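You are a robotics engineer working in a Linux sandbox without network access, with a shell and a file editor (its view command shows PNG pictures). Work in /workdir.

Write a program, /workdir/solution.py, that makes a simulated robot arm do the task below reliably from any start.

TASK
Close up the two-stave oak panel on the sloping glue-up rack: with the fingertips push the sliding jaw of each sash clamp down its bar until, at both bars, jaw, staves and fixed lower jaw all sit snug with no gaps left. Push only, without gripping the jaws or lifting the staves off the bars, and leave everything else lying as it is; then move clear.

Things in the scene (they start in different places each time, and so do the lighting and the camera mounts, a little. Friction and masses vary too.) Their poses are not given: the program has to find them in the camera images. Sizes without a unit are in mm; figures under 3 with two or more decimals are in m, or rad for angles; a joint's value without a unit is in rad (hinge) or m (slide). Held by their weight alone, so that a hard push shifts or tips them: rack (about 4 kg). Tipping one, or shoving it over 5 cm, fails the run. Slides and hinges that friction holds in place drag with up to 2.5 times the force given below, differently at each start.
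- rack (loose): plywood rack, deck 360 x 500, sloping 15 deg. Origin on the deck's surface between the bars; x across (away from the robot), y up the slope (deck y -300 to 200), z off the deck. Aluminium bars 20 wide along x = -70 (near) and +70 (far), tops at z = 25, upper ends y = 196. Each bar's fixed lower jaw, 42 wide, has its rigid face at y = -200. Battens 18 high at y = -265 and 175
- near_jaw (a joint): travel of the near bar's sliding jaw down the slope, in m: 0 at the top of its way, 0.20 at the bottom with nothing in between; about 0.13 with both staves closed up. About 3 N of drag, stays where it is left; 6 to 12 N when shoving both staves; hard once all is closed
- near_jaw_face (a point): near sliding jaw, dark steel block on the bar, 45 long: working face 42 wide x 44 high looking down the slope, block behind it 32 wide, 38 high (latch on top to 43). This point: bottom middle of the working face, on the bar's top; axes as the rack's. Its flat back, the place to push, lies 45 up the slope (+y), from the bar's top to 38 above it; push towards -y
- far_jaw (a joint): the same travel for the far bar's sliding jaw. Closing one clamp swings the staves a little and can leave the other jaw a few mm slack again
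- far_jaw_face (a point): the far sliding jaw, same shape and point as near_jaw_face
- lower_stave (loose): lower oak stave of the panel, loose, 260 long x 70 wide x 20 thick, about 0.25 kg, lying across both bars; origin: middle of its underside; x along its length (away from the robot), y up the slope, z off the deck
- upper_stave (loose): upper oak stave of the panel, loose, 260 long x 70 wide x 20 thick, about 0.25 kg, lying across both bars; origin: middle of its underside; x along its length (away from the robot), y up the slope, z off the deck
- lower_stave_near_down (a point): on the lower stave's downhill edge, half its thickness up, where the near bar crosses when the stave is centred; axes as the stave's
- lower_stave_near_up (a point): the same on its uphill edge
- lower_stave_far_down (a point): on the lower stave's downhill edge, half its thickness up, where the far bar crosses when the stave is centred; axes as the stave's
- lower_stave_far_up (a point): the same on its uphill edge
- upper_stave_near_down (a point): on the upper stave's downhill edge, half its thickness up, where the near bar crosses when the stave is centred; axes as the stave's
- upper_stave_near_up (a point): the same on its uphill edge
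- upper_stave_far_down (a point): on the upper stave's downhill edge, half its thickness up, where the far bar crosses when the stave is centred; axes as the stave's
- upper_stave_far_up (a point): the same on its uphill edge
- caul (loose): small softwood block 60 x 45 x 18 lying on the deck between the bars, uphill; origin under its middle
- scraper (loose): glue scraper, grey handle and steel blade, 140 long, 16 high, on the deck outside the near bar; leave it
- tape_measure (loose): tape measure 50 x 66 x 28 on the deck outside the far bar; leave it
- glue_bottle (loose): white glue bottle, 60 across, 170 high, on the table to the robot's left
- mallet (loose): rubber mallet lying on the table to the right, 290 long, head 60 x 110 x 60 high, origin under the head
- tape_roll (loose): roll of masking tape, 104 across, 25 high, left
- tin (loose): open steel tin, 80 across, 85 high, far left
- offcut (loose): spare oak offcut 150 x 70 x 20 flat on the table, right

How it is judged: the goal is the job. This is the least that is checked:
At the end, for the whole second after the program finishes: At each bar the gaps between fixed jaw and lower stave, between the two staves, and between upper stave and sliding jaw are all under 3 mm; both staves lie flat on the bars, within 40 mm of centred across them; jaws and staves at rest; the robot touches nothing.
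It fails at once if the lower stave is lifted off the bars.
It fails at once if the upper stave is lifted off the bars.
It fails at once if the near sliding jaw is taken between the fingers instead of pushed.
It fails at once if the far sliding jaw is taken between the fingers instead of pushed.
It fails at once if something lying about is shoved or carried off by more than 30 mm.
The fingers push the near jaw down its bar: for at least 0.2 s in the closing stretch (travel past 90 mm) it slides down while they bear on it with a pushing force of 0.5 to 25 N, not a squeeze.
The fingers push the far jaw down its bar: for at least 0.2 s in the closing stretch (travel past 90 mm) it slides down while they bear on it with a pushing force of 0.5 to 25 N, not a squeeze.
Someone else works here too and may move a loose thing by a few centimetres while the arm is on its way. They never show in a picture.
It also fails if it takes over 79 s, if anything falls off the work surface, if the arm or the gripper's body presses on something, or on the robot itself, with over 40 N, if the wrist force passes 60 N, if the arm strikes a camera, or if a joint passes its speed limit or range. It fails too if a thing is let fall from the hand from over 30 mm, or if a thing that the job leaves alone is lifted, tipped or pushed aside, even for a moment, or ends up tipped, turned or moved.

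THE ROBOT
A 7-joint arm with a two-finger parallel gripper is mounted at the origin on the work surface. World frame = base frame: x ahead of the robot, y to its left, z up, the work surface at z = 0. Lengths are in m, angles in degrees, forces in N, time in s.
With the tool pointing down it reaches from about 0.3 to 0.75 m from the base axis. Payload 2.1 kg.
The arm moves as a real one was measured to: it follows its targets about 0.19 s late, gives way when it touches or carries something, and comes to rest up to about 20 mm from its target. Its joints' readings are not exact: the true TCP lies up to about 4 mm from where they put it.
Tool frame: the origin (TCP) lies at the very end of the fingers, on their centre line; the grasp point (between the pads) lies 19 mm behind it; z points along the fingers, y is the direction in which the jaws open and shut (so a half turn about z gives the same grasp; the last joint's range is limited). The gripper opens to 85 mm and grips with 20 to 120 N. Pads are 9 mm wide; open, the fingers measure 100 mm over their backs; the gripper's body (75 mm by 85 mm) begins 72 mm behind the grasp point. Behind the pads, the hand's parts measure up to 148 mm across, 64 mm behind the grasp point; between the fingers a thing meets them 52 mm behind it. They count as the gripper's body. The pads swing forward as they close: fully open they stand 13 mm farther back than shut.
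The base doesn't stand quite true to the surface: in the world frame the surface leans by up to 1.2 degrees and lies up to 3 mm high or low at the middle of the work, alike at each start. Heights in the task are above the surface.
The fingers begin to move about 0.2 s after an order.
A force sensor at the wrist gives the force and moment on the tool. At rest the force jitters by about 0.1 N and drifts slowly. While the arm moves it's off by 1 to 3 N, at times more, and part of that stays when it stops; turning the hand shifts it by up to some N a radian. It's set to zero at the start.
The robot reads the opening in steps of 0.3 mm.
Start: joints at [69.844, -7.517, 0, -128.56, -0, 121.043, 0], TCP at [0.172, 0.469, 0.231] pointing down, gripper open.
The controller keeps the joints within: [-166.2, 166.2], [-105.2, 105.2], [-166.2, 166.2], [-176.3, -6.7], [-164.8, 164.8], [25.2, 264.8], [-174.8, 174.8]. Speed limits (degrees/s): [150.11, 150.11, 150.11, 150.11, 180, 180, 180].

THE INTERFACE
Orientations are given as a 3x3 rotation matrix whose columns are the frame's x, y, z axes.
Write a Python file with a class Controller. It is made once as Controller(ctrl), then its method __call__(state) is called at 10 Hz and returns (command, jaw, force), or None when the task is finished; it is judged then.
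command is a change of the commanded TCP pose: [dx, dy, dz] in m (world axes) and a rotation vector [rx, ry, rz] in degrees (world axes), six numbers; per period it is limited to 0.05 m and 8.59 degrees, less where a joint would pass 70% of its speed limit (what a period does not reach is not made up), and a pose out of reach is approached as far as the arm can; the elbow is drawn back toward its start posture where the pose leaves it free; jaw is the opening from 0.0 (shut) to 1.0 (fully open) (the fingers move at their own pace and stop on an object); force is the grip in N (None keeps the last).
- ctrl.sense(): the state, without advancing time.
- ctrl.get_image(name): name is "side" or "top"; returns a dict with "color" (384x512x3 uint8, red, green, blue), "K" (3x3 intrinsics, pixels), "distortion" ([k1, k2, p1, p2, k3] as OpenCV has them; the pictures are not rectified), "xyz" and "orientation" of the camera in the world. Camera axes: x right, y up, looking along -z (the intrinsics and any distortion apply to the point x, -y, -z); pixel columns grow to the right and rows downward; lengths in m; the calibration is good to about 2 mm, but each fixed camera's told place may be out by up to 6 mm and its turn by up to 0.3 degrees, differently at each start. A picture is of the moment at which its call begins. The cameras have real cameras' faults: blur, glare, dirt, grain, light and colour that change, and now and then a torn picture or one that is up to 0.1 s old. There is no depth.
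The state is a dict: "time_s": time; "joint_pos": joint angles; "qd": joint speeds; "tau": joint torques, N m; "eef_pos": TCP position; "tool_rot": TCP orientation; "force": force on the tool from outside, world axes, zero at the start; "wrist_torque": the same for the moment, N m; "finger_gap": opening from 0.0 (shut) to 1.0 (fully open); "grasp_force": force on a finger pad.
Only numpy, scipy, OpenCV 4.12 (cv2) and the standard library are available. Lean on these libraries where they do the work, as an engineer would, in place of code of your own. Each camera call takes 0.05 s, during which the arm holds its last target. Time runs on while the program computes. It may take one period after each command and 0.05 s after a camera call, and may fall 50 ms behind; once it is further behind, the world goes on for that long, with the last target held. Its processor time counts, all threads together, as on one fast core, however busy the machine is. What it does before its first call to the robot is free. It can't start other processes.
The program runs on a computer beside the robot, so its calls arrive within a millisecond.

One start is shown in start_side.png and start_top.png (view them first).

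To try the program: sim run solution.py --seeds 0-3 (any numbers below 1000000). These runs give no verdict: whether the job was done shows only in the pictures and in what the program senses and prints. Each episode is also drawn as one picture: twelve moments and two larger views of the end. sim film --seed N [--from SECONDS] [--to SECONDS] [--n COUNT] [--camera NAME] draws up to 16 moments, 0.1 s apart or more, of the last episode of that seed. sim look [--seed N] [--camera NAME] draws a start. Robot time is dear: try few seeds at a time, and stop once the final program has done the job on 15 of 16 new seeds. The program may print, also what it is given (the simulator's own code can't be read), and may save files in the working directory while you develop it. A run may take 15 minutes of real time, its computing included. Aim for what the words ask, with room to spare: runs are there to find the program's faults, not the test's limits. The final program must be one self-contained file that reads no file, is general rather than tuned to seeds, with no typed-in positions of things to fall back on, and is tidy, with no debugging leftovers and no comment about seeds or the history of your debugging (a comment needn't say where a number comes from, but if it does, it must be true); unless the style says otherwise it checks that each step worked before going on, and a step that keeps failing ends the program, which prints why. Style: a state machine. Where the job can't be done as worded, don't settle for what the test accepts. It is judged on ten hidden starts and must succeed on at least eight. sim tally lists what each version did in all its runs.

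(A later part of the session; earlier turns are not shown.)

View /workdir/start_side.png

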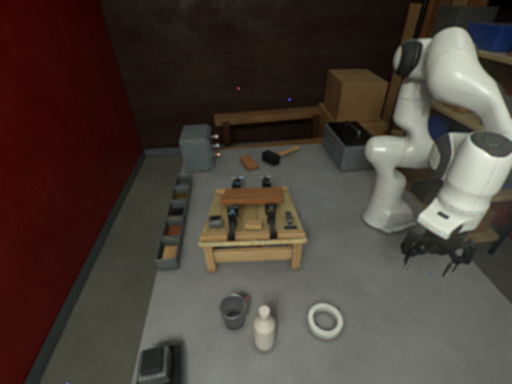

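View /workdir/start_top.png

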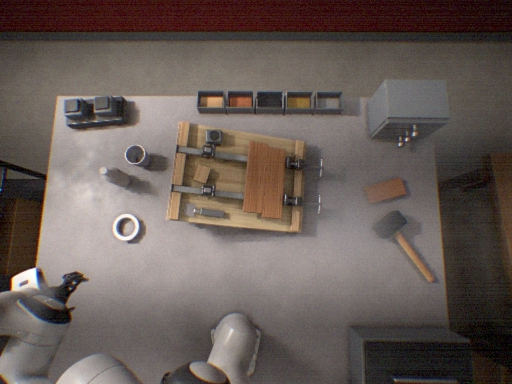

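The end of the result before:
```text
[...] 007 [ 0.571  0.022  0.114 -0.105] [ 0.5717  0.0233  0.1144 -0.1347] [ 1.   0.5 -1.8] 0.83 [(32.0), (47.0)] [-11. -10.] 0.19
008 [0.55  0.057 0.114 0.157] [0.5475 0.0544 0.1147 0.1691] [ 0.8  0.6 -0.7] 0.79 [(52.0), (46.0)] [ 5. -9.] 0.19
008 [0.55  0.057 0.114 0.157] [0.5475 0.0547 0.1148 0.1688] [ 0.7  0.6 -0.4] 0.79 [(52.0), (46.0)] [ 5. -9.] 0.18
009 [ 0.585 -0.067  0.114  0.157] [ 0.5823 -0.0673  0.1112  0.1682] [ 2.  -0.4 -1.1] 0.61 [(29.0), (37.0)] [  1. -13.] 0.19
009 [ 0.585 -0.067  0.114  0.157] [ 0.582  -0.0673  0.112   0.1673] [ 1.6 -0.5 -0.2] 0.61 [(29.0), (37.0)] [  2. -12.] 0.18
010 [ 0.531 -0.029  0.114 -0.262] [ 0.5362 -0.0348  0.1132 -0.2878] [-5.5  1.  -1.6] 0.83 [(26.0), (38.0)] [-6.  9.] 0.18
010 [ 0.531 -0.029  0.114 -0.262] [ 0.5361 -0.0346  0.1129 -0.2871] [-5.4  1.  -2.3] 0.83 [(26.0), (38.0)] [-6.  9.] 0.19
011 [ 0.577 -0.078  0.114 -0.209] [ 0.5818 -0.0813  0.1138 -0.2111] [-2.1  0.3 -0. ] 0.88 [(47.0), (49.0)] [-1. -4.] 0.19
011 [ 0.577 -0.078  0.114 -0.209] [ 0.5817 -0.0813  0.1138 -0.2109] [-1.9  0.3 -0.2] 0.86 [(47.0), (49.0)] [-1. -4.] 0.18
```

```bash
cd /workdir; cat solution.py devtail.py > dev.py; time sim run dev.py --seeds 0-1; python3 -c "import matplotlib; print('mpl')"; ls pics
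```

```text
seed 0: ran (7.5 s)
  peaks (forces smoothed over 0.04 s; joint_speed as a share of its limit): {'wrist_N': 1.7, 'joint_speed': 0.17}
  printed:
      obs 0.0 True [ 0.5651 -0.0717  0.1139 -0.2939] {'near': 51.0, 'far': 27.0} cpu 0.24
      obs 4.1 True [ 0.5657 -0.0706  0.114  -0.295 ] {'near': None, 'far': 26.0} cpu 0.20
    4.1 s: the near jaw can't be found
      obs 4.5 True [ 0.5656 -0.0706  0.1141 -0.2949] {'near': None, 'far': 26.0} cpu 0.15
    4.5 s: the near jaw can't be found
      obs 4.9 True [ 0.5656 -0.0705  0.1141 -0.2947] {'near': None, 'far': 26.0} cpu 0.22
    4.9 s: the near jaw can't be found
      obs 5.3 True [ 0.5656 -0.0707  0.114  -0.2949] {'near': None, 'far': 26.0} cpu 0.21
    5.3 s: the near jaw can't be found
      obs 5.7 True [ 0.5656 -0.0707  0.114  -0.2948] {'near': None, 'far': 26.0} cpu 0.21
    5.7 s: the near jaw can't be found
    FAILED: the near jaw can't be found
      key 320378
seed 1: ran (58.78 s, 0.17 s of it while the program computed)
  peaks (forces smoothed over 0.04 s; joint_speed as a share of its limit): {'wrist_N': 15.0, 'joint_speed': 0.39}
  printed:
      obs 0.0 True [0.5573 0.0575 0.1161 0.2613] {'near': 28.0, 'far': 47.0} cpu 0.25
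      obs 3.7 True [0.5559 0.0589 0.1186 0.2667] {'near': 27.0, 'far': 44.0} cpu 0.21
    13.2 s: met no stop on the near bar
      obs 16.5 True [0.559  0.0532 0.1171 0.2734] {'near': -62.0, 'far': 44.0} cpu 0.23
    24.1 s: met no stop on the near bar
      obs 27.3 True [0.5633 0.0484 0.1179 0.2875] {'near': -62.0, 'far': 44.0} cpu 0.23
    35.0 s: met no stop on the near bar
      obs 38.2 True [0.5682 0.0429 0.1193 0.2945] {'near': -62.0, 'far': 43.0} cpu 0.20
    46.1 s: met no stop on the near bar
      obs 49.4 True [0.5705 0.0371 0.119  0.3075] {'near': -62.0, 'far': 43.0} cpu 0.22
    57.3 s: met no stop on the near bar
    FAILED: met no stop on the near bar
      key 319815
seed 0 drawn, picture: /workdir/pics/film_14_0.png
seed 1 drawn, picture: /workdir/pics/film_14_1.png
2 run
film_14_0.png
film_14_1.png

real	1m47.652s
user	0m0.036s
sys	0m0.008s
Traceback (most recent call last):
  File "<string>", line 1, in <module>
    import matplotlib; print('mpl')
    ^^^^^^^^^^^^^^^^^
ModuleNotFoundError: No module named 'matplotlib'
```

```bash
cd /workdir; cat > lg.py <<'E'
import pickle,sys,numpy as np,solution as S
log,obs=pickle.load(open('runs/%s.pkl'%sys.argv[1],'rb'));a,b=map(float,sys.argv[2:4]);p0=log[0][2]['eef_pos']
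np.set_printoptions(precision=1,suppress=True,floatmode='fixed')
f=lambda v:' '.join('%6.1f'%x for x in v)
for n,bar,st,cum,ref,pose in log:
    if a<=st['time_s']<=b:
        r=S.Rack(pose);print('%5.1f %-8s'%(st['time_s'],n),'tip',f(r.to_rack(st['eef_pos'])),'| ref',f(r.to_rack(ref)),'| cmd-tip',f((p0+cum[:3]-st['eef_pos'])@r.rot*1e3),'| F',f(st['force']@r.rot),'| rot',f((S.Rotation.from_matrix(st['tool_rot'])*r.tool_rotation().inv()).as_rotvec(degrees=True)))
E
python3 lg.py 319815 2.5 25
```

View /workdir/pics/film_14_1.png

View /workdir/pics/film_14_0.png

```text
  2.6 cross    tip -131.1  257.9  126.5 | ref  -91.2  204.5  144.9 | cmd-tip   31.0  -55.2   20.6 | F    0.9    0.9   -1.4 | rot    0.3    0.3   -0.3
  2.7 cross    tip -123.7  237.0  132.3 | ref  -83.6  190.3  149.1 | cmd-tip   33.1  -47.9   19.2 | F    0.5    0.3    0.5 | rot    0.5    0.4   -0.2
  2.8 cross    tip -115.2  218.5  139.0 | ref  -77.5  179.0  152.4 | cmd-tip   32.7  -40.3   15.9 | F   -0.2    0.2    1.1 | rot    0.8    0.3   -0.2
  2.9 go_look  tip -106.2  202.2  145.4 | ref  -75.2  170.2  136.5 | cmd-tip   27.9  -32.5   -6.4 | F    1.0   -0.1   -0.4 | rot    0.8    0.1   -0.1
  3.0 go_look  tip  -97.5  188.5  150.3 | ref  -73.2  162.5  122.7 | cmd-tip   23.2  -26.2  -25.3 | F   -0.1   -0.1    1.0 | rot    0.6   -0.1   -0.0
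  3.1 go_look  tip  -91.8  177.1  149.8 | ref  -71.7  156.5  111.8 | cmd-tip   21.0  -20.5  -35.3 | F    0.2   -0.3    1.2 | rot    0.1   -0.0   -0.0
  3.2 go_look  tip  -86.2  168.4  142.0 | ref  -70.6  152.2  104.0 | cmd-tip   18.2  -15.9  -36.2 | F    0.8   -0.4    0.8 | rot   -0.5    0.1    0.0
  3.3 go_look  tip  -80.1  161.7  130.3 | ref  -70.0  150.0  100.0 | cmd-tip   14.0  -11.3  -29.9 | F    1.1    0.5   -0.3 | rot   -0.9    0.2    0.1
  3.4 go_look  tip  -75.2  155.9  117.6 | ref  -70.0  150.0  100.0 | cmd-tip    9.9   -5.3  -18.5 | F   -0.1    0.5   -0.5 | rot   -1.2    0.4    0.1
  3.5 go_look  tip  -71.9  151.3  107.2 | ref  -70.0  150.0  100.0 | cmd-tip    6.8   -0.5   -8.7 | F    0.6    0.1   -0.2 | rot   -1.4    0.6    0.1
  3.6 go_look  tip  -69.9  148.8  100.9 | ref  -70.0  150.0  100.0 | cmd-tip    4.9    2.0   -2.4 | F    0.6    0.1   -1.0 | rot   -1.5    0.8    0.1
  3.7 look     tip  -67.3  146.5   96.6 | ref  -68.4  148.1   98.0 | cmd-tip    3.8    2.3   -0.1 | F    0.5    0.2   -0.8 | rot   -1.5    0.8   -0.2
  4.1 hover    tip  -66.9  146.8   97.1 | ref  -68.5  143.1   98.2 | cmd-tip    3.0   -2.7   -0.2 | F    0.3    0.6   -0.5 | rot   -1.4    0.7   -0.3
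  4.2 hover    tip  -66.9  146.9   97.2 | ref  -68.9  133.1   98.6 | cmd-tip    2.3  -12.5    0.2 | F    0.4    0.7   -0.7 | rot   -1.4    0.7   -0.3
  4.3 hover    tip  -66.7  145.9   97.7 | ref  -69.4  119.1   99.2 | cmd-tip    1.3  -25.1    0.4 | F    0.3    1.3   -0.3 | rot   -1.3    0.7   -0.1
  4.4 hover    tip  -66.3  141.2   98.4 | ref  -69.7  108.6   99.7 | cmd-tip    0.1  -30.6    0.1 | F    0.2    0.8    0.5 | rot   -1.3    0.6    0.1
  4.5 hover    tip  -66.1  131.2   98.9 | ref  -70.0  101.6  100.0 | cmd-tip   -0.8  -27.2   -0.2 | F    1.5    1.1   -0.1 | rot   -1.2    0.6    0.1
  4.6 hover    tip  -66.6  118.5   99.4 | ref  -70.0  100.5  100.0 | cmd-tip   -1.0  -15.5   -0.7 | F    1.4   -0.1    0.1 | rot   -1.1    0.6    0.1
  4.7 hover    tip  -67.5  107.2   99.6 | ref  -70.0  100.5  100.0 | cmd-tip   -0.5   -3.9   -0.9 | F    0.6   -0.2    0.2 | rot   -0.9    0.6   -0.0
  4.8 hover    tip  -68.3  100.1   99.5 | ref  -70.0  100.5  100.0 | cmd-tip   -0.1    3.5   -0.7 | F    0.7   -0.1   -0.2 | rot   -0.7    0.7   -0.1
  4.9 hover    tip  -68.7   97.9   99.1 | ref  -70.0  100.5  100.0 | cmd-tip    0.4    5.7   -0.2 | F    0.3   -0.1   -0.1 | rot   -0.6    0.7   -0.2
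  5.0 descend  tip  -68.8   98.9   98.5 | ref  -70.0  100.5   95.0 | cmd-tip    0.2    5.0   -4.4 | F    0.5    0.2    0.0 | rot   -0.6    0.7   -0.1
  5.1 descend  tip  -68.8  100.7   98.0 | ref  -70.0  100.5   89.0 | cmd-tip    0.0    3.2   -9.5 | F    0.7    0.6    0.4 | rot   -0.5    0.6   -0.0
  5.2 descend  tip  -68.6  102.0   96.8 | ref  -70.0  100.5   83.0 | cmd-tip   -0.5    1.6  -13.7 | F    0.9    0.9    0.3 | rot   -0.5    0.5    0.0
  5.3 descend  tip  -68.8  102.7   93.7 | ref  -70.0  100.5   77.0 | cmd-tip   -0.5    0.5  -16.3 | F    0.2    0.7    0.5 | rot   -0.3    0.4    0.0
  5.4 descend  tip  -69.8  102.9   89.1 | ref  -70.0  100.5   71.0 | cmd-tip    0.4   -0.2  -17.7 | F    0.4    0.1   -0.3 | rot   -0.2    0.2    0.0
  5.5 descend  tip  -71.1  102.9   84.0 | ref  -70.0  100.5   65.0 | cmd-tip    1.9   -0.6  -18.8 | F    0.8    0.4    0.4 | rot   -0.1    0.1    0.0
  5.6 descend  tip  -72.2  102.7   78.8 | ref  -70.0  100.5   59.0 | cmd-tip    3.5   -1.0  -20.0 | F   -0.0    0.7    0.1 | rot    0.0    0.0    0.1
  5.7 descend  tip  -72.9  102.5   73.2 | ref  -70.0  100.5   53.0 | cmd-tip    4.7   -1.1  -20.9 | F    0.3    0.5   -0.0 | rot    0.1   -0.0    0.1
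  5.8 descend  tip  -73.0  102.2   67.2 | ref  -70.0  100.5   47.0 | cmd-tip    5.5   -1.1  -21.3 | F    0.2    0.4   -0.1 | rot    0.1   -0.1    0.1
  5.9 descend  tip  -72.7  101.8   60.9 | ref  -70.0  100.5   44.0 | cmd-tip    5.7   -1.1  -18.3 | F    0.0    0.9   -0.5 | rot    0.1   -0.1    0.1
  6.0 descend  tip  -72.2  101.4   54.3 | ref  -70.0  100.5   44.0 | cmd-tip    5.7   -0.9  -12.0 | F    0.6    0.1   -0.0 | rot    0.1   -0.1    0.1
  6.1 descend  tip  -71.8  101.0   48.3 | ref  -70.0  100.5   44.0 | cmd-tip    5.6   -0.5   -6.2 | F    0.5    0.7   -0.5 | rot    0.1   -0.0    0.1
  6.2 descend  tip  -71.4  100.5   44.3 | ref  -70.0  100.5   44.0 | cmd-tip    5.2   -0.1   -2.3 | F    0.5    1.0   -0.3 | rot   -0.0    0.1    0.1
  6.3 push     tip  -71.1  100.1   42.6 | ref  -70.0   96.5   44.0 | cmd-tip    5.2   -3.6   -0.3 | F    0.2    0.6   -0.5 | rot   -0.0    0.1    0.1
  6.4 push     tip  -71.1   99.8   42.4 | ref  -70.0   92.5   44.0 | cmd-tip    5.3   -7.3    0.3 | F    0.4    0.9   -0.1 | rot   -0.0    0.1    0.1
  6.5 push     tip  -70.9   98.7   42.8 | ref  -70.0   88.5   44.0 | cmd-tip    5.3  -10.2    0.1 | F    0.7    0.5   -0.1 | rot   -0.0    0.1    0.1
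  6.6 push     tip  -70.7   95.8   43.6 | ref  -70.0   84.5   44.0 | cmd-tip    5.3  -11.3   -0.7 | F    0.8    0.7   -0.1 | rot   -0.0    0.1    0.1
  6.7 push     tip  -70.5   91.7   44.6 | ref  -70.0   80.5   44.0 | cmd-tip    5.2  -11.2   -1.8 | F    0.3    0.1    0.2 | rot    0.0    0.0    0.1
  6.8 push     tip  -70.4   87.2   45.3 | ref  -70.0   76.5   44.0 | cmd-tip    5.1  -10.7   -2.8 | F    0.4    0.8   -0.5 | rot    0.1    0.0    0.0
  6.9 push     tip  -70.2   82.9   45.6 | ref  -70.0   72.5   44.0 | cmd-tip    5.0  -10.4   -3.4 | F    0.4    0.7   -0.2 | rot    0.1    0.0    0.0
  7.0 push     tip  -70.0   78.9   45.5 | ref  -70.0   68.5   44.0 | cmd-tip    4.7  -10.4   -3.6 | F    0.4    0.4    0.1 | rot    0.1    0.0   -0.0
  7.1 push     tip  -69.8   75.0   45.2 | ref  -70.0   64.5   44.0 | cmd-tip    4.5  -10.5   -3.5 | F    0.2    0.9    0.3 | rot    0.1    0.0   -0.0
  7.2 push     tip  -69.6   71.1   44.8 | ref  -70.0   60.5   44.0 | cmd-tip    4.2  -10.7   -3.2 | F    0.3    0.1   -0.3 | rot    0.1    0.1    0.0
  7.3 push     tip  -69.5   67.2   44.4 | ref  -70.0   56.5   44.0 | cmd-tip    4.0  -10.7   -3.0 | F    0.1    0.4    0.2 | rot    0.1    0.1    0.0
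  7.4 push     tip  -69.4   64.7   44.2 | ref  -70.0   52.5   44.0 | cmd-tip    3.8  -12.2   -2.8 | F   -0.9    3.6    1.5 | rot    0.2    0.1   -0.0
  7.5 push     tip  -69.5   64.6   44.2 | ref  -70.0   48.5   44.0 | cmd-tip    3.8  -16.1   -2.9 | F   -0.7    4.3    0.9 | rot    0.4    0.1    0.1
  7.6 push     tip  -69.5   63.6   44.3 | ref  -70.0   44.5   44.0 | cmd-tip    3.7  -19.1   -2.9 | F   -0.1    4.5    0.4 | rot    0.5    0.1    0.1
  7.7 push     tip  -69.5   60.9   44.3 | ref  -70.0   40.5   44.0 | cmd-tip    3.6  -20.4   -3.0 | F    0.4    4.4    0.9 | rot    0.6    0.1    0.2
  7.8 push     tip  -69.5   57.0   44.3 | ref  -70.0   36.5   44.0 | cmd-tip    3.6  -20.5   -3.1 | F   -0.1    5.1    1.0 | rot    0.6    0.1    0.2
  7.9 push     tip  -69.5   52.7   44.3 | ref  -70.0   32.5   44.0 | cmd-tip    3.5  -20.2   -3.2 | F   -0.2    4.0    1.0 | rot    0.5    0.1    0.1
  8.0 push     tip  -69.6   48.4   44.3 | ref  -70.0   28.5   44.0 | cmd-tip    3.4  -19.9   -3.3 | F    0.3    4.8    0.8 | rot    0.5    0.0    0.1
  8.1 push     tip  -69.6   44.4   44.4 | ref  -70.0   24.5   44.0 | cmd-tip    3.3  -19.9   -3.4 | F    0.7    4.3    1.0 | rot    0.5    0.0    0.1
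  8.2 push     tip  -69.6   40.4   44.4 | ref  -70.0   20.5   44.0 | cmd-tip    3.2  -20.0   -3.5 | F    0.3    4.6    0.7 | rot    0.4   -0.0    0.1
  8.3 push     tip  -69.6   36.6   44.4 | ref  -70.0   16.5   44.0 | cmd-tip    3.2  -20.1   -3.5 | F    0.4    4.5    1.1 | rot    0.4   -0.0    0.1
  8.4 push     tip  -69.6   32.7   44.4 | ref  -70.0   12.5   44.0 | cmd-tip    3.1  -20.2   -3.6 | F    0.4    4.3    1.1 | rot    0.4   -0.1    0.0
  8.5 push     tip  -69.6   28.7   44.4 | ref  -70.0    8.5   44.0 | cmd-tip    3.1  -20.2   -3.7 | F    0.6    4.5    1.0 | rot    0.4   -0.1    0.0
  8.6 push     tip  -69.7   24.7   44.4 | ref  -70.0    4.5   44.0 | cmd-tip    3.0  -20.3   -3.8 | F    1.0    4.8    1.4 | rot    0.3   -0.2    0.0
  8.7 push     tip  -69.7   20.8   44.4 | ref  -70.0    0.5   44.0 | cmd-tip    3.0  -20.3   -3.9 | F    1.0    4.3    1.2 | rot    0.3   -0.2    0.0
  8.8 push     tip  -69.7   16.8   44.4 | ref  -70.0   -3.5   44.0 | cmd-tip    3.0  -20.3   -4.0 | F    0.9    3.9    1.8 | rot    0.3   -0.3    0.0
  8.9 push     tip  -69.7   12.9   44.5 | ref  -70.0   -7.5   44.0 | cmd-tip    3.0  -20.4   -4.1 | F    1.0    4.4    1.4 | rot    0.3   -0.3    0.0
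  9.0 push     tip  -69.8    8.9   44.5 | ref  -70.0   -8.7   44.0 | cmd-tip    2.9  -17.6   -4.2 | F    1.4    3.8    1.7 | rot    0.2   -0.4    0.0
  9.1 push     tip  -69.8    5.0   44.5 | ref  -70.0   -9.9   44.0 | cmd-tip    2.9  -14.9   -4.3 | F    1.4    4.3    2.3 | rot    0.2   -0.5    0.1
  9.2 push     tip  -69.8    1.7   44.4 | ref  -70.0  -11.1   44.0 | cmd-tip    2.9  -12.8   -4.4 | F    2.4    4.2    2.4 | rot    0.2   -0.5    0.0
  9.3 push     tip  -69.9   -0.4   44.4 | ref  -70.0  -12.3   44.0 | cmd-tip    2.9  -12.0   -4.5 | F    1.9    4.4    2.5 | rot    0.2   -0.6    0.0
  9.4 push     tip  -69.9   -1.4   44.4 | ref  -70.0  -13.5   44.0 | cmd-tip    2.9  -12.1   -4.6 | F    2.0    4.2    2.3 | rot    0.1   -0.6    0.0
  9.5 push     tip  -69.9   -2.2   44.4 | ref  -70.0  -14.7   44.0 | cmd-tip    2.9  -12.5   -4.7 | F    2.2    4.2    2.4 | rot    0.1   -0.6    0.0
  9.6 push     tip  -69.9   -3.1   44.4 | ref  -70.0  -15.9   44.0 | cmd-tip    2.9  -12.8   -4.7 | F    2.2    4.3    2.9 | rot    0.1   -0.6    0.0
  9.7 push     tip  -69.9   -4.2   44.4 | ref  -70.0  -17.1   44.0 | cmd-tip    2.9  -12.9   -4.8 | F    2.3    4.2    2.8 | rot    0.1   -0.5    0.0
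  9.8 push     tip  -69.9   -5.5   44.4 | ref  -70.0  -18.3   44.0 | cmd-tip    2.8  -12.8   -4.9 | F    1.9    4.3    2.9 | rot    0.1   -0.5    0.0
  9.9 push     tip  -69.9   -6.9   44.5 | ref  -70.0  -19.5   44.0 | cmd-tip    2.8  -12.6   -5.0 | F    1.6    4.3    2.7 | rot    0.0   -0.5    0.0
 10.0 push     tip  -69.9   -8.2   44.5 | ref  -70.0  -20.7   44.0 | cmd-tip    2.8  -12.5   -5.1 | F    1.8    4.1    2.9 | rot    0.0   -0.5    0.0
 10.1 push     tip  -69.9   -9.5   44.5 | ref  -70.0  -21.9   44.0 | cmd-tip    2.8  -12.4   -5.2 | F    1.9    4.2    3.4 | rot    0.0   -0.4    0.0
 10.2 push     tip  -69.9  -10.8   44.5 | ref  -70.0  -23.1   44.0 | cmd-tip    2.7  -12.3   -5.3 | F    2.0    3.9    3.1 | rot    0.0   -0.4    0.0
 10.3 push     tip  -69.9  -12.1   44.5 | ref  -70.0  -24.3   44.0 | cmd-tip    2.7  -12.2   -5.4 | F    1.8    4.0    3.5 | rot   -0.0   -0.4    0.0
 10.4 push     tip  -69.9  -13.3   44.5 | ref  -70.0  -25.5   44.0 | cmd-tip    2.7  -12.2   -5.5 | F    1.8    4.3    3.5 | rot   -0.0   -0.3    0.0
 10.5 push     tip  -70.0  -14.5   44.3 | ref  -70.0  -26.7   44.0 | cmd-tip    2.8  -12.2   -5.4 | F    1.8    4.3    3.0 | rot   -0.0   -0.3   -0.0
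 10.6 push     tip  -70.1  -15.6   44.0 | ref  -70.0  -27.9   44.0 | cmd-tip    3.0  -12.3   -5.1 | F    2.1    3.8    2.6 | rot   -0.0   -0.2    0.0
 10.7 push     tip  -70.2  -16.8   43.8 | ref  -70.0  -29.1   44.0 | cmd-tip    3.1  -12.3   -4.8 | F    1.7    3.9    2.9 | rot   -0.0   -0.2    0.0
 10.8 push     tip  -70.3  -18.1   43.6 | ref  -70.0  -30.3   44.0 | cmd-tip    3.3  -12.2   -4.6 | F    1.7    4.5    3.0 | rot   -0.0   -0.1    0.0
 10.9 push     tip  -70.3  -19.3   43.6 | ref  -70.0  -31.5   44.0 | cmd-tip    3.3  -12.2   -4.6 | F    1.8    4.0    2.8 | rot   -0.0   -0.1    0.0
 11.0 push     tip  -70.3  -20.5   43.7 | ref  -70.0  -32.7   44.0 | cmd-tip    3.4  -12.2   -4.5 | F    1.7    4.2    2.9 | rot   -0.0   -0.1   -0.0
 11.1 push     tip  -70.3  -21.7   43.7 | ref  -70.0  -33.9   44.0 | cmd-tip    3.5  -12.2   -4.4 | F    1.8    4.1    2.6 | rot   -0.0   -0.1   -0.0
 11.2 push     tip  -70.3  -22.7   43.7 | ref  -70.0  -35.1   44.0 | cmd-tip    3.5  -12.4   -4.4 | F    0.6    5.9    4.2 | rot    0.0   -0.0   -0.0
 11.3 push     tip  -70.2  -22.7   43.7 | ref  -70.0  -36.3   44.0 | cmd-tip    3.5  -13.6   -4.3 | F   -0.1    5.5    3.9 | rot    0.1   -0.0    0.0
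 11.4 push     tip  -70.2  -22.7   43.7 | ref  -70.0  -37.5   44.0 | cmd-tip    3.5  -14.8   -4.3 | F    0.0    6.1    3.9 | rot    0.1   -0.0    0.0
 11.5 push     tip  -70.2  -22.7   43.7 | ref  -70.0  -38.7   44.0 | cmd-tip    3.5  -16.0   -4.2 | F   -0.0    6.5    3.9 | rot    0.2   -0.0    0.0
 11.6 push     tip  -70.2  -22.7   43.7 | ref  -70.0  -39.9   44.0 | cmd-tip    3.6  -17.2   -4.1 | F   -0.1    6.9    3.9 | rot    0.2   -0.0    0.1
 11.7 push     tip  -70.2  -22.8   43.7 | ref  -70.0  -41.1   44.0 | cmd-tip    3.7  -18.4   -4.1 | F   -0.2    7.4    4.1 | rot    0.3   -0.0    0.1
 11.8 push     tip  -70.2  -22.8   43.7 | ref  -70.0  -42.3   44.0 | cmd-tip    3.7  -19.5   -4.0 | F   -0.1    7.9    4.1 | rot    0.3   -0.0    0.1
 11.9 push     tip  -70.2  -22.8   43.7 | ref  -70.0  -43.5   44.0 | cmd-tip    3.7  -20.7   -4.0 | F   -0.2    8.4    4.2 | rot    0.4   -0.0    0.1
 12.0 push     tip  -70.2  -22.8   43.7 | ref  -70.0  -44.7   44.0 | cmd-tip    3.8  -21.9   -3.9 | F   -0.4    8.9    4.4 | rot    0.4   -0.0    0.1
 12.1 push     tip  -70.2  -22.8   43.7 | ref  -70.0  -45.9   44.0 | cmd-tip    3.8  -23.1   -3.9 | F   -0.5    9.4    4.6 | rot    0.4   -0.0    0.1
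 12.2 push     tip  -70.2  -22.9   43.7 | ref  -70.0  -47.1   44.0 | cmd-tip    3.8  -24.3   -3.8 | F   -0.8   10.1    4.9 | rot    0.5   -0.0    0.1
 12.3 push     tip  -70.2  -22.9   43.7 | ref  -70.0  -48.3   44.0 | cmd-tip    3.8  -25.4   -3.8 | F   -0.9   10.7    5.0 | rot    0.5   -0.0    0.1
 12.4 push     tip  -70.2  -22.9   43.7 | ref  -70.0  -49.5   44.0 | cmd-tip    3.9  -26.6   -3.7 | F   -1.3   11.3    5.2 | rot    0.5   -0.0    0.1
 12.5 push     tip  -70.2  -22.9   43.7 | ref  -70.0  -50.7   44.0 | cmd-tip    3.9  -27.8   -3.7 | F   -1.5   11.8    5.4 | rot    0.5   -0.0    0.1
 12.6 push     tip  -70.2  -23.0   43.7 | ref  -70.0  -51.9   44.0 | cmd-tip    3.9  -29.0   -3.6 | F   -1.7   12.6    5.6 | rot    0.5   -0.0    0.1
 12.7 push     tip  -70.2  -23.0   43.7 | ref  -70.0  -53.1   44.0 | cmd-tip    4.0  -30.1   -3.6 | F   -1.9   13.1    5.8 | rot    0.5   -0.0    0.1
 12.8 push     tip  -70.1  -23.0   43.7 | ref  -70.0  -54.3   44.0 | cmd-tip    4.0  -31.3   -3.5 | F   -2.2   13.8    5.9 | rot    0.5   -0.0    0.1
 12.9 push     tip  -70.1  -23.1   43.8 | ref  -70.0  -55.5   44.0 | cmd-tip    4.0  -32.4   -3.5 | F   -1.8   13.0    6.0 | rot    0.5   -0.0    0.1
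< truncated lines 102-119 >
 14.8 lift     tip  -64.5  -14.2   58.2 | ref  -68.7  -20.7   98.8 | cmd-tip   -6.1   -6.7   49.5 | F    0.9    0.3   -0.3 | rot   -0.1   -0.0    0.3
 14.9 lift     tip  -65.0  -15.8   72.1 | ref  -68.7  -20.7  107.0 | cmd-tip   -6.4   -6.1   44.3 | F    0.3    0.0   -0.2 | rot   -0.2   -0.1   -0.2
 15.0 lift     tip  -65.8  -17.2   86.5 | ref  -68.7  -20.7  107.0 | cmd-tip   -5.6   -4.6   30.0 | F    0.4   -0.4    0.2 | rot   -0.2   -0.1   -0.5
 15.1 go_look  tip  -66.6  -18.3   99.4 | ref  -68.8   -7.5  106.4 | cmd-tip   -5.2    9.3   14.6 | F    0.2    0.3    0.6 | rot   -0.2   -0.1   -0.6
 15.2 go_look  tip  -66.9  -19.0  108.0 | ref  -68.9   10.7  105.7 | cmd-tip   -5.4   27.8    3.4 | F    0.3   -0.2    0.3 | rot   -0.2   -0.3   -0.7
 15.3 go_look  tip  -66.4  -17.4  110.9 | ref  -69.1   30.6  104.9 | cmd-tip   -6.5   45.5   -1.1 | F    0.4   -0.8    0.0 | rot   -0.2   -0.6   -0.6
 15.4 go_look  tip  -65.4  -10.4  110.4 | ref  -69.2   50.6  104.1 | cmd-tip   -8.3   59.0   -2.2 | F    0.3   -1.5    1.2 | rot   -0.3   -0.5   -0.1
 15.5 go_look  tip  -64.0    4.5  107.7 | ref  -69.4   70.6  103.2 | cmd-tip  -10.8   65.3   -0.8 | F    0.3    0.2    0.0 | rot   -0.4   -0.3    0.3
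 15.6 go_look  tip  -63.0   25.0  104.8 | ref  -69.5   90.6  102.4 | cmd-tip  -13.3   66.0    1.4 | F   -0.0    0.2   -0.4 | rot   -0.6   -0.2    0.6
 15.7 go_look  tip  -62.8   47.6  102.7 | ref  -69.7  109.5  101.7 | cmd-tip  -14.8   62.9    3.0 | F    0.5    0.4   -0.9 | rot   -0.8   -0.1    0.8
 15.8 go_look  tip  -63.8   70.4  101.6 | ref  -69.8  125.0  101.0 | cmd-tip  -15.1   55.6    3.7 | F    0.7    0.5   -0.8 | rot   -0.9   -0.1    0.9
 15.9 go_look  tip  -65.4   92.2  101.4 | ref  -69.9  137.3  100.5 | cmd-tip  -14.4   45.8    3.7 | F    0.9    0.8    0.2 | rot   -0.9   -0.1    0.9
 16.0 go_look  tip  -67.4  111.3  101.7 | ref  -70.0  146.0  100.2 | cmd-tip  -13.0   35.1    3.0 | F    0.1    1.0   -0.2 | rot   -0.8   -0.2    0.9
 16.1 go_look  tip  -69.2  126.7  102.1 | ref  -70.0  150.0  100.0 | cmd-tip  -11.3   23.4    2.3 | F    0.0    0.5   -0.5 | rot   -0.8   -0.3    0.8
 16.2 go_look  tip  -70.7  137.8  102.2 | ref  -70.0  150.0  100.0 | cmd-tip   -9.7   12.1    1.8 | F    0.1    1.2   -0.2 | rot   -0.7   -0.4    0.7
 16.3 go_look  tip  -71.6  144.7  102.1 | ref  -70.0  150.0  100.0 | cmd-tip   -8.4    5.5    1.6 | F    0.7    1.1   -0.1 | rot   -0.6   -0.4    0.6
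 16.4 go_look  tip  -71.9  147.4  101.8 | ref  -70.0  150.0  100.0 | cmd-tip   -8.2    2.8    1.9 | F    0.6    0.3    0.1 | rot   -0.6   -0.4    0.6
 16.5 look     tip  -72.6  154.5  101.2 | ref  -70.6  156.9   99.7 | cmd-tip   -8.0    2.6    2.1 | F    0.4    0.2   -0.2 | rot   -0.6   -0.4    0.1
 17.0 hover    tip  -72.8  154.1  101.2 | ref  -70.6  151.9   99.7 | cmd-tip   -7.4   -1.4    1.8 | F    0.3    0.3   -0.0 | rot   -0.5   -0.4   -0.0
 17.1 hover    tip  -72.8  154.2  101.2 | ref  -70.6  141.9   99.7 | cmd-tip   -6.9  -11.0    1.6 | F    0.3    0.4   -0.0 | rot   -0.5   -0.4   -0.0
 17.2 hover    tip  -73.0  153.4  101.1 | ref  -70.5  126.9   99.8 | cmd-tip   -6.2  -24.5    1.3 | F    0.8    1.2   -0.2 | rot   -0.5   -0.3   -0.1
 17.3 hover    tip  -73.7  149.6  101.2 | ref  -70.4  106.9   99.8 | cmd-tip   -4.8  -40.2    1.0 | F    0.3    0.8   -0.1 | rot   -0.4   -0.2   -0.6
 17.4 hover    tip  -75.1  141.6  101.5 | ref  -70.3   86.9   99.8 | cmd-tip   -2.3  -52.2    0.3 | F    0.2    0.6   -0.7 | rot   -0.3    0.1   -1.2
 17.5 hover    tip  -77.5  129.1  102.2 | ref  -70.2   66.9   99.9 | cmd-tip    1.5  -60.1   -0.8 | F    0.8    0.8   -0.2 | rot   -0.0    0.5   -1.5
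 17.6 hover    tip  -79.9  112.1  103.2 | ref  -70.2   48.7   99.9 | cmd-tip    5.7  -62.2   -2.3 | F    0.3    1.0   -0.4 | rot    0.2    1.0   -1.5
 17.7 hover    tip  -80.5   91.8  104.1 | ref  -70.1   33.7  100.0 | cmd-tip    8.0  -57.7   -3.9 | F    0.3    0.5   -0.0 | rot    0.4    1.1   -1.5
 17.8 hover    tip  -79.7   71.0  104.1 | ref  -70.0   22.2  100.0 | cmd-tip    9.0  -49.1   -4.6 | F    0.0    0.1    0.2 | rot    0.5    1.1   -1.5
 17.9 hover    tip  -78.8   51.9  102.7 | ref  -70.0   14.2  100.0 | cmd-tip    9.8  -38.7   -3.8 | F    1.0   -0.2    0.4 | rot    0.6    1.0   -1.4
 18.0 hover    tip  -78.0   36.2  100.3 | ref  -70.0   11.5  100.0 | cmd-tip   10.7  -26.2   -1.5 | F    0.4   -0.1    0.1 | rot    0.6    0.9   -1.4
 18.1 hover    tip  -77.4   24.8   97.8 | ref  -70.0   11.5  100.0 | cmd-tip   11.5  -15.3    1.5 | F    0.9    0.5    0.4 | rot    0.6    0.9   -1.2
 18.2 hover    tip  -76.8   17.8   95.6 | ref  -70.0   11.5  100.0 | cmd-tip   12.3   -9.0    4.6 | F    0.5   -0.3    0.0 | rot    0.5    0.9   -1.1
 18.3 hover    tip  -76.0   15.2   94.4 | ref  -70.0   11.5  100.0 | cmd-tip   12.6   -7.2    6.9 | F    0.8    0.1   -0.3 | rot    0.5    0.8   -1.0
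 18.4 hover    tip  -74.7   14.7   94.7 | ref  -70.0   11.5  100.0 | cmd-tip   12.3   -7.4    7.6 | F    0.4    0.2    0.0 | rot    0.4    0.8   -0.8
 18.5 hover    tip  -73.2   14.5   96.2 | ref  -70.0   11.5  100.0 | cmd-tip   11.5   -7.8    6.9 | F    0.2    0.4    0.0 | rot    0.4    0.6   -0.7
 18.6 hover    tip  -71.7   14.4   97.7 | ref  -70.0   11.5  100.0 | cmd-tip   10.0   -7.6    5.4 | F    0.4    0.3   -0.4 | rot    0.4    0.4   -0.6
 18.7 descend  tip  -70.6   14.1   99.0 | ref  -70.0   11.5   95.0 | cmd-tip    8.9   -7.8   -0.7 | F    0.7    0.0   -0.0 | rot    0.3    0.3   -0.5
 18.8 descend  tip  -70.0   13.6   99.6 | ref  -70.0   11.5   89.0 | cmd-tip    8.3   -7.8   -7.2 | F    0.5    0.3   -0.1 | rot    0.3    0.2   -0.5
 18.9 descend  tip  -70.0   13.2   99.0 | ref  -70.0   11.5   83.0 | cmd-tip    8.3   -7.7  -12.4 | F    0.2    0.2    0.3 | rot    0.3    0.2   -0.4
 19.0 descend  tip  -68.9   12.4   96.8 | ref  -70.0   11.5   77.0 | cmd-tip    7.0   -7.1  -16.6 | F    0.5    0.5    0.4 | rot    0.3    0.2   -0.4
 19.1 descend  tip  -67.1   11.5   92.9 | ref  -70.0   11.5   71.0 | cmd-tip    4.7   -6.2  -19.5 | F    0.2   -0.1    0.2 | rot    0.3    0.2   -0.4
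 19.2 descend  tip  -65.5   10.8   87.2 | ref  -70.0   11.5   65.0 | cmd-tip    2.2   -5.3  -20.6 | F    0.1    0.1    0.5 | rot    0.2    0.2   -0.2
 19.3 descend  tip  -64.8   10.2   80.2 | ref  -70.0   11.5   59.0 | cmd-tip    0.5   -4.5  -20.3 | F    1.4   -0.1   -0.1 | rot    0.2    0.3   -0.1
 19.4 descend  tip  -65.0    9.9   72.8 | ref  -70.0   11.5   53.0 | cmd-tip   -0.4   -3.8  -19.2 | F    0.6   -0.1    0.1 | rot    0.1    0.3    0.1
 19.5 descend  tip  -65.7    9.7   65.6 | ref  -70.0   11.5   47.0 | cmd-tip   -0.5   -3.3  -18.1 | F    0.4    0.0   -0.0 | rot    0.1    0.4    0.3
 19.6 descend  tip  -66.7    9.7   58.8 | ref  -70.0   11.5   44.0 | cmd-tip   -0.2   -2.9  -14.3 | F    0.7    0.4   -0.2 | rot    0.1    0.3    0.5
 19.7 descend  tip  -67.8    9.8   52.6 | ref  -70.0   11.5   44.0 | cmd-tip    0.5   -2.7   -8.1 | F   -0.4    0.3    0.4 | rot    0.0    0.3    0.7
 19.8 descend  tip  -69.0   10.0   47.4 | ref  -70.0   11.5   44.0 | cmd-tip    1.4   -2.6   -2.9 | F    0.7   -0.4   -0.3 | rot    0.0    0.3    0.8
 19.9 descend  tip  -70.0   10.2   44.3 | ref  -70.0   11.5   44.0 | cmd-tip    2.4   -2.8    0.2 | F    0.6    0.0   -0.6 | rot    0.0    0.4    0.9
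 20.0 push     tip  -70.4   10.4   43.4 | ref  -70.0    7.5   44.0 | cmd-tip    2.9   -7.0    1.2 | F    0.3    0.3   -0.0 | rot    0.0    0.4    0.9
 20.1 push     tip  -70.2   10.4   43.4 | ref  -70.0    3.5   44.0 | cmd-tip    2.8  -11.0    1.3 | F    0.3    0.3   -0.1 | rot    0.0    0.4    0.9
 20.2 push     tip  -70.1    9.7   43.7 | ref  -70.0   -0.5   44.0 | cmd-tip    2.7  -14.3    1.0 | F    0.5    0.9    0.2 | rot    0.0    0.3    0.9
 20.3 push     tip  -70.1    7.4   44.5 | ref  -70.0   -1.7   44.0 | cmd-tip    2.7  -13.2    0.2 | F    0.7    0.8   -0.2 | rot    0.0    0.2    0.6
 20.4 push     tip  -70.3    4.2   45.2 | ref  -70.0   -2.9   44.0 | cmd-tip    2.9  -11.1   -0.7 | F    0.6    0.4   -0.0 | rot    0.0    0.1    0.2
 20.5 push     tip  -70.5    1.1   45.4 | ref  -70.0   -4.1   44.0 | cmd-tip    3.3   -9.3   -1.2 | F    0.6   -0.1   -0.2 | rot    0.0    0.1   -0.1
 20.6 push     tip  -70.6   -0.8   45.2 | ref  -70.0   -5.3   44.0 | cmd-tip    3.5   -8.6   -1.2 | F    0.4    0.0    0.1 | rot   -0.0    0.1   -0.3
 20.7 push     tip  -70.5   -1.9   44.7 | ref  -70.0   -6.5   44.0 | cmd-tip    3.5   -8.7   -0.9 | F    0.4    0.2    0.4 | rot   -0.0    0.0   -0.4
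 20.8 push     tip  -70.4   -2.8   44.2 | ref  -70.0   -7.7   44.0 | cmd-tip    3.5   -9.0   -0.4 | F    0.2    0.5    0.2 | rot   -0.0    0.0   -0.5
 20.9 push     tip  -70.4   -3.7   43.8 | ref  -70.0   -8.9   44.0 | cmd-tip    3.6   -9.3   -0.0 | F    0.1    0.0   -0.3 | rot   -0.0    0.0   -0.5
 21.0 push     tip  -70.4   -4.8   43.6 | ref  -70.0  -10.1   44.0 | cmd-tip    3.7   -9.4    0.3 | F    0.7    0.5    0.1 | rot   -0.1    0.0   -0.6
 21.1 push     tip  -70.5   -5.9   43.4 | ref  -70.0  -11.3   44.0 | cmd-tip    3.9   -9.5    0.6 | F    0.3    0.2    0.2 | rot   -0.1    0.0   -0.6
 21.2 push     tip  -70.6   -7.1   43.4 | ref  -70.0  -12.5   44.0 | cmd-tip    4.1   -9.5    0.8 | F    0.9    0.1   -0.4 | rot   -0.1    0.0   -0.6
 21.3 push     tip  -70.8   -8.3   43.4 | ref  -70.0  -13.7   44.0 | cmd-tip    4.4   -9.5    0.9 | F    0.7    0.8   -0.3 | rot   -0.1   -0.0   -0.5
 21.4 push     tip  -70.9   -9.5   43.4 | ref  -70.0  -14.9   44.0 | cmd-tip    4.7   -9.5    1.0 | F    0.2    0.3   -0.0 | rot   -0.1   -0.0   -0.5
 21.5 push     tip  -71.0  -10.7   43.4 | ref  -70.0  -16.1   44.0 | cmd-tip    5.0   -9.5    1.1 | F    0.5    0.7    0.0 | rot   -0.1   -0.0   -0.4
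 21.6 push     tip  -71.2  -11.8   43.4 | ref  -70.0  -17.3   44.0 | cmd-tip    5.4   -9.5    1.2 | F    0.5    0.5    0.1 | rot   -0.1   -0.0   -0.4
 21.7 push     tip  -71.3  -13.0   43.4 | ref  -70.0  -18.5   44.0 | cmd-tip    5.8   -9.6    1.3 | F    0.4    0.5    0.1 | rot   -0.1   -0.0   -0.3
 21.8 push     tip  -71.5  -14.2   43.3 | ref  -70.0  -19.7   44.0 | cmd-tip    6.3   -9.6    1.5 | F    0.9    0.4   -0.0 | rot   -0.1   -0.0   -0.3
 21.9 push     tip  -71.6  -15.3   43.3 | ref  -70.0  -20.9   44.0 | cmd-tip    6.7   -9.7    1.7 | F    0.6    0.5    0.1 | rot   -0.1   -0.1   -0.2
 22.0 push     tip  -71.7  -16.5   43.2 | ref  -70.0  -22.1   44.0 | cmd-tip    7.2   -9.7    2.0 | F    0.0    0.2   -0.4 | rot   -0.1   -0.1   -0.2
 22.1 push     tip  -71.9  -17.6   43.1 | ref  -70.0  -23.3   44.0 | cmd-tip    7.7   -9.8    2.2 | F    0.8    0.5   -0.0 | rot   -0.1   -0.1   -0.1
 22.2 push     tip  -72.0  -18.8   43.0 | ref  -70.0  -24.5   44.0 | cmd-tip    8.3   -9.8    2.5 | F    0.5    0.6   -0.3 | rot   -0.1   -0.1   -0.1
 22.3 push     tip  -72.2  -19.9   43.0 | ref  -70.0  -25.7   44.0 | cmd-tip    8.8   -9.9    2.8 | F    0.8    0.2    0.3 | rot   -0.1   -0.1   -0.1
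 22.4 push     tip  -72.3  -21.0   42.9 | ref  -70.0  -26.9   44.0 | cmd-tip    9.4   -9.9    3.1 | F    0.4    0.4    0.2 | rot   -0.1   -0.1   -0.1
 22.5 push     tip  -72.4  -22.2   42.9 | ref  -70.0  -28.1   44.0 | cmd-tip   10.0  -10.0    3.3 | F    0.7    0.5   -0.0 | rot   -0.1   -0.1   -0.1
 22.6 push     tip  -72.2  -22.7   43.0 | ref  -70.0  -29.3   44.0 | cmd-tip   10.3  -10.7    3.4 | F   -0.7    2.9    0.7 | rot   -0.1   -0.1    0.0
 22.7 push     tip  -72.2  -22.7   43.0 | ref  -70.0  -30.5   44.0 | cmd-tip   10.7  -11.9    3.6 | F   -0.8    3.1    0.8 | rot   -0.1   -0.1    0.0
 22.8 push     tip  -72.2  -22.7   43.0 | ref  -70.0  -31.7   44.0 | cmd-tip   11.1  -13.1    3.8 | F   -1.0    3.7    0.9 | rot   -0.1   -0.1    0.1
 22.9 push     tip  -72.2  -22.8   43.0 | ref  -70.0  -32.9   44.0 | cmd-tip   11.5  -14.2    4.0 | F   -1.6    4.6    1.3 | rot   -0.1   -0.1    0.1
 23.0 push     tip  -72.1  -22.8   43.0 | ref  -70.0  -34.1   44.0 | cmd-tip   11.9  -15.4    4.2 | F   -2.1    5.3    1.3 | rot   -0.1   -0.1    0.2
 23.1 push     tip  -72.1  -22.9   43.0 | ref  -70.0  -35.3   44.0 | cmd-tip   12.3  -16.5    4.4 | F   -2.5    6.6    1.6 | rot   -0.1   -0.1    0.2
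 23.2 push     tip  -72.1  -22.9   43.0 | ref  -70.0  -36.5   44.0 | cmd-tip   12.7  -17.7    4.6 | F   -3.0    7.1    1.7 | rot   -0.1   -0.1    0.3
 23.3 push     tip  -72.1  -22.9   43.0 | ref  -70.0  -37.7   44.0 | cmd-tip   13.1  -18.9    4.8 | F   -3.5    7.9    2.0 | rot   -0.1   -0.1    0.3
 23.4 push     tip  -72.1  -23.0   43.0 | ref  -70.0  -38.9   44.0 | cmd-tip   13.5  -20.0    4.9 | F   -3.9    8.6    2.2 | rot   -0.1   -0.1    0.3
 23.5 push     tip  -72.0  -23.0   43.1 | ref  -70.0  -40.1   44.0 | cmd-tip   13.9  -21.2    5.1 | F   -4.3    9.5    2.3 | rot   -0.1   -0.1    0.4
 23.6 push     tip  -72.0  -23.1   43.1 | ref  -70.0  -41.3   44.0 | cmd-tip   14.3  -22.3    5.3 | F   -4.6   10.3    2.6 | rot   -0.1   -0.1    0.4
 23.7 push     tip  -72.0  -23.1   43.1 | ref  -70.0  -42.5   44.0 | cmd-tip   14.6  -23.5    5.5 | F   -5.3   10.9    2.8 | rot   -0.1   -0.1    0.4
 23.8 push     tip  -71.9  -23.1   43.1 | ref  -70.0  -43.7   44.0 | cmd-tip   15.0  -24.7    5.6 | F   -5.3   11.4    2.8 | rot    0.0   -0.1    0.4
 23.9 push     tip  -71.7  -23.6   43.2 | ref  -70.0  -44.9   44.0 | cmd-tip   15.1  -25.4    5.7 | F   -4.4   10.6    1.9 | rot    0.0   -0.1    0.3
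 24.0 push     tip  -71.0  -25.0   43.6 | ref  -70.0  -46.1   44.0 | cmd-tip   14.6  -25.2    5.4 | F   -3.9   10.5    2.0 | rot    0.0   -0.1    0.3
 24.1 push     tip  -70.1  -26.8   44.1 | ref  -70.0  -46.1   44.0 | cmd-tip   13.7  -23.4    4.9 | F   -4.5    9.8    2.1 | rot    0.0   -0.1    0.3
 24.2 release  tip  -69.2  -28.4   44.5 | ref  -70.0  -41.1   44.0 | cmd-tip   12.7  -16.8    4.3 | F   -4.3   10.3    3.1 | rot    0.0   -0.2    0.2
 24.3 release  tip  -68.6  -29.6   44.8 | ref  -70.0  -36.1   44.0 | cmd-tip   11.7  -10.5    3.8 | F   -4.0    9.5    2.9 | rot    0.0   -0.2    0.2
 24.4 release  tip  -68.4  -29.8   44.9 | ref  -70.0  -31.1   44.0 | cmd-tip   11.2   -5.4    3.6 | F   -4.9    7.0    2.7 | rot   -0.0   -0.2    0.2
 24.5 release  tip  -68.3  -29.6   44.8 | ref  -70.0  -26.1   44.0 | cmd-tip   10.8   -0.6    3.6 | F   -2.6    3.8    0.8 | rot   -0.0   -0.2    0.2
 24.6 release  tip  -67.9  -29.5   44.7 | ref  -70.0  -21.1   44.0 | cmd-tip   10.0    4.3    3.5 | F   -0.1    0.8   -0.4 | rot   -0.0   -0.2    0.2
 24.7 release  tip  -66.4  -28.9   45.2 | ref  -70.0  -16.1   44.0 | cmd-tip    7.7    8.8    2.8 | F    0.6    0.4   -0.3 | rot   -0.0   -0.3    0.3
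 24.8 release  tip  -64.9  -26.9   45.4 | ref  -70.0  -11.1   44.0 | cmd-tip    5.2   11.7    2.3 | F    1.0    0.0   -0.2 | rot   -0.0   -0.4    0.6
 24.9 release  tip  -63.8  -23.6   44.6 | ref  -70.0   -6.1   44.0 | cmd-tip    2.9   13.4    2.9 | F    0.4    0.0    0.1 | rot   -0.0   -0.4    1.0
 25.0 release  tip  -62.8  -19.9   43.6 | ref  -62.8  -19.9   43.6 | cmd-tip    1.8    9.7    3.9 | F    0.5   -0.3   -0.4 | rot   -0.0   -0.4    1.2
```

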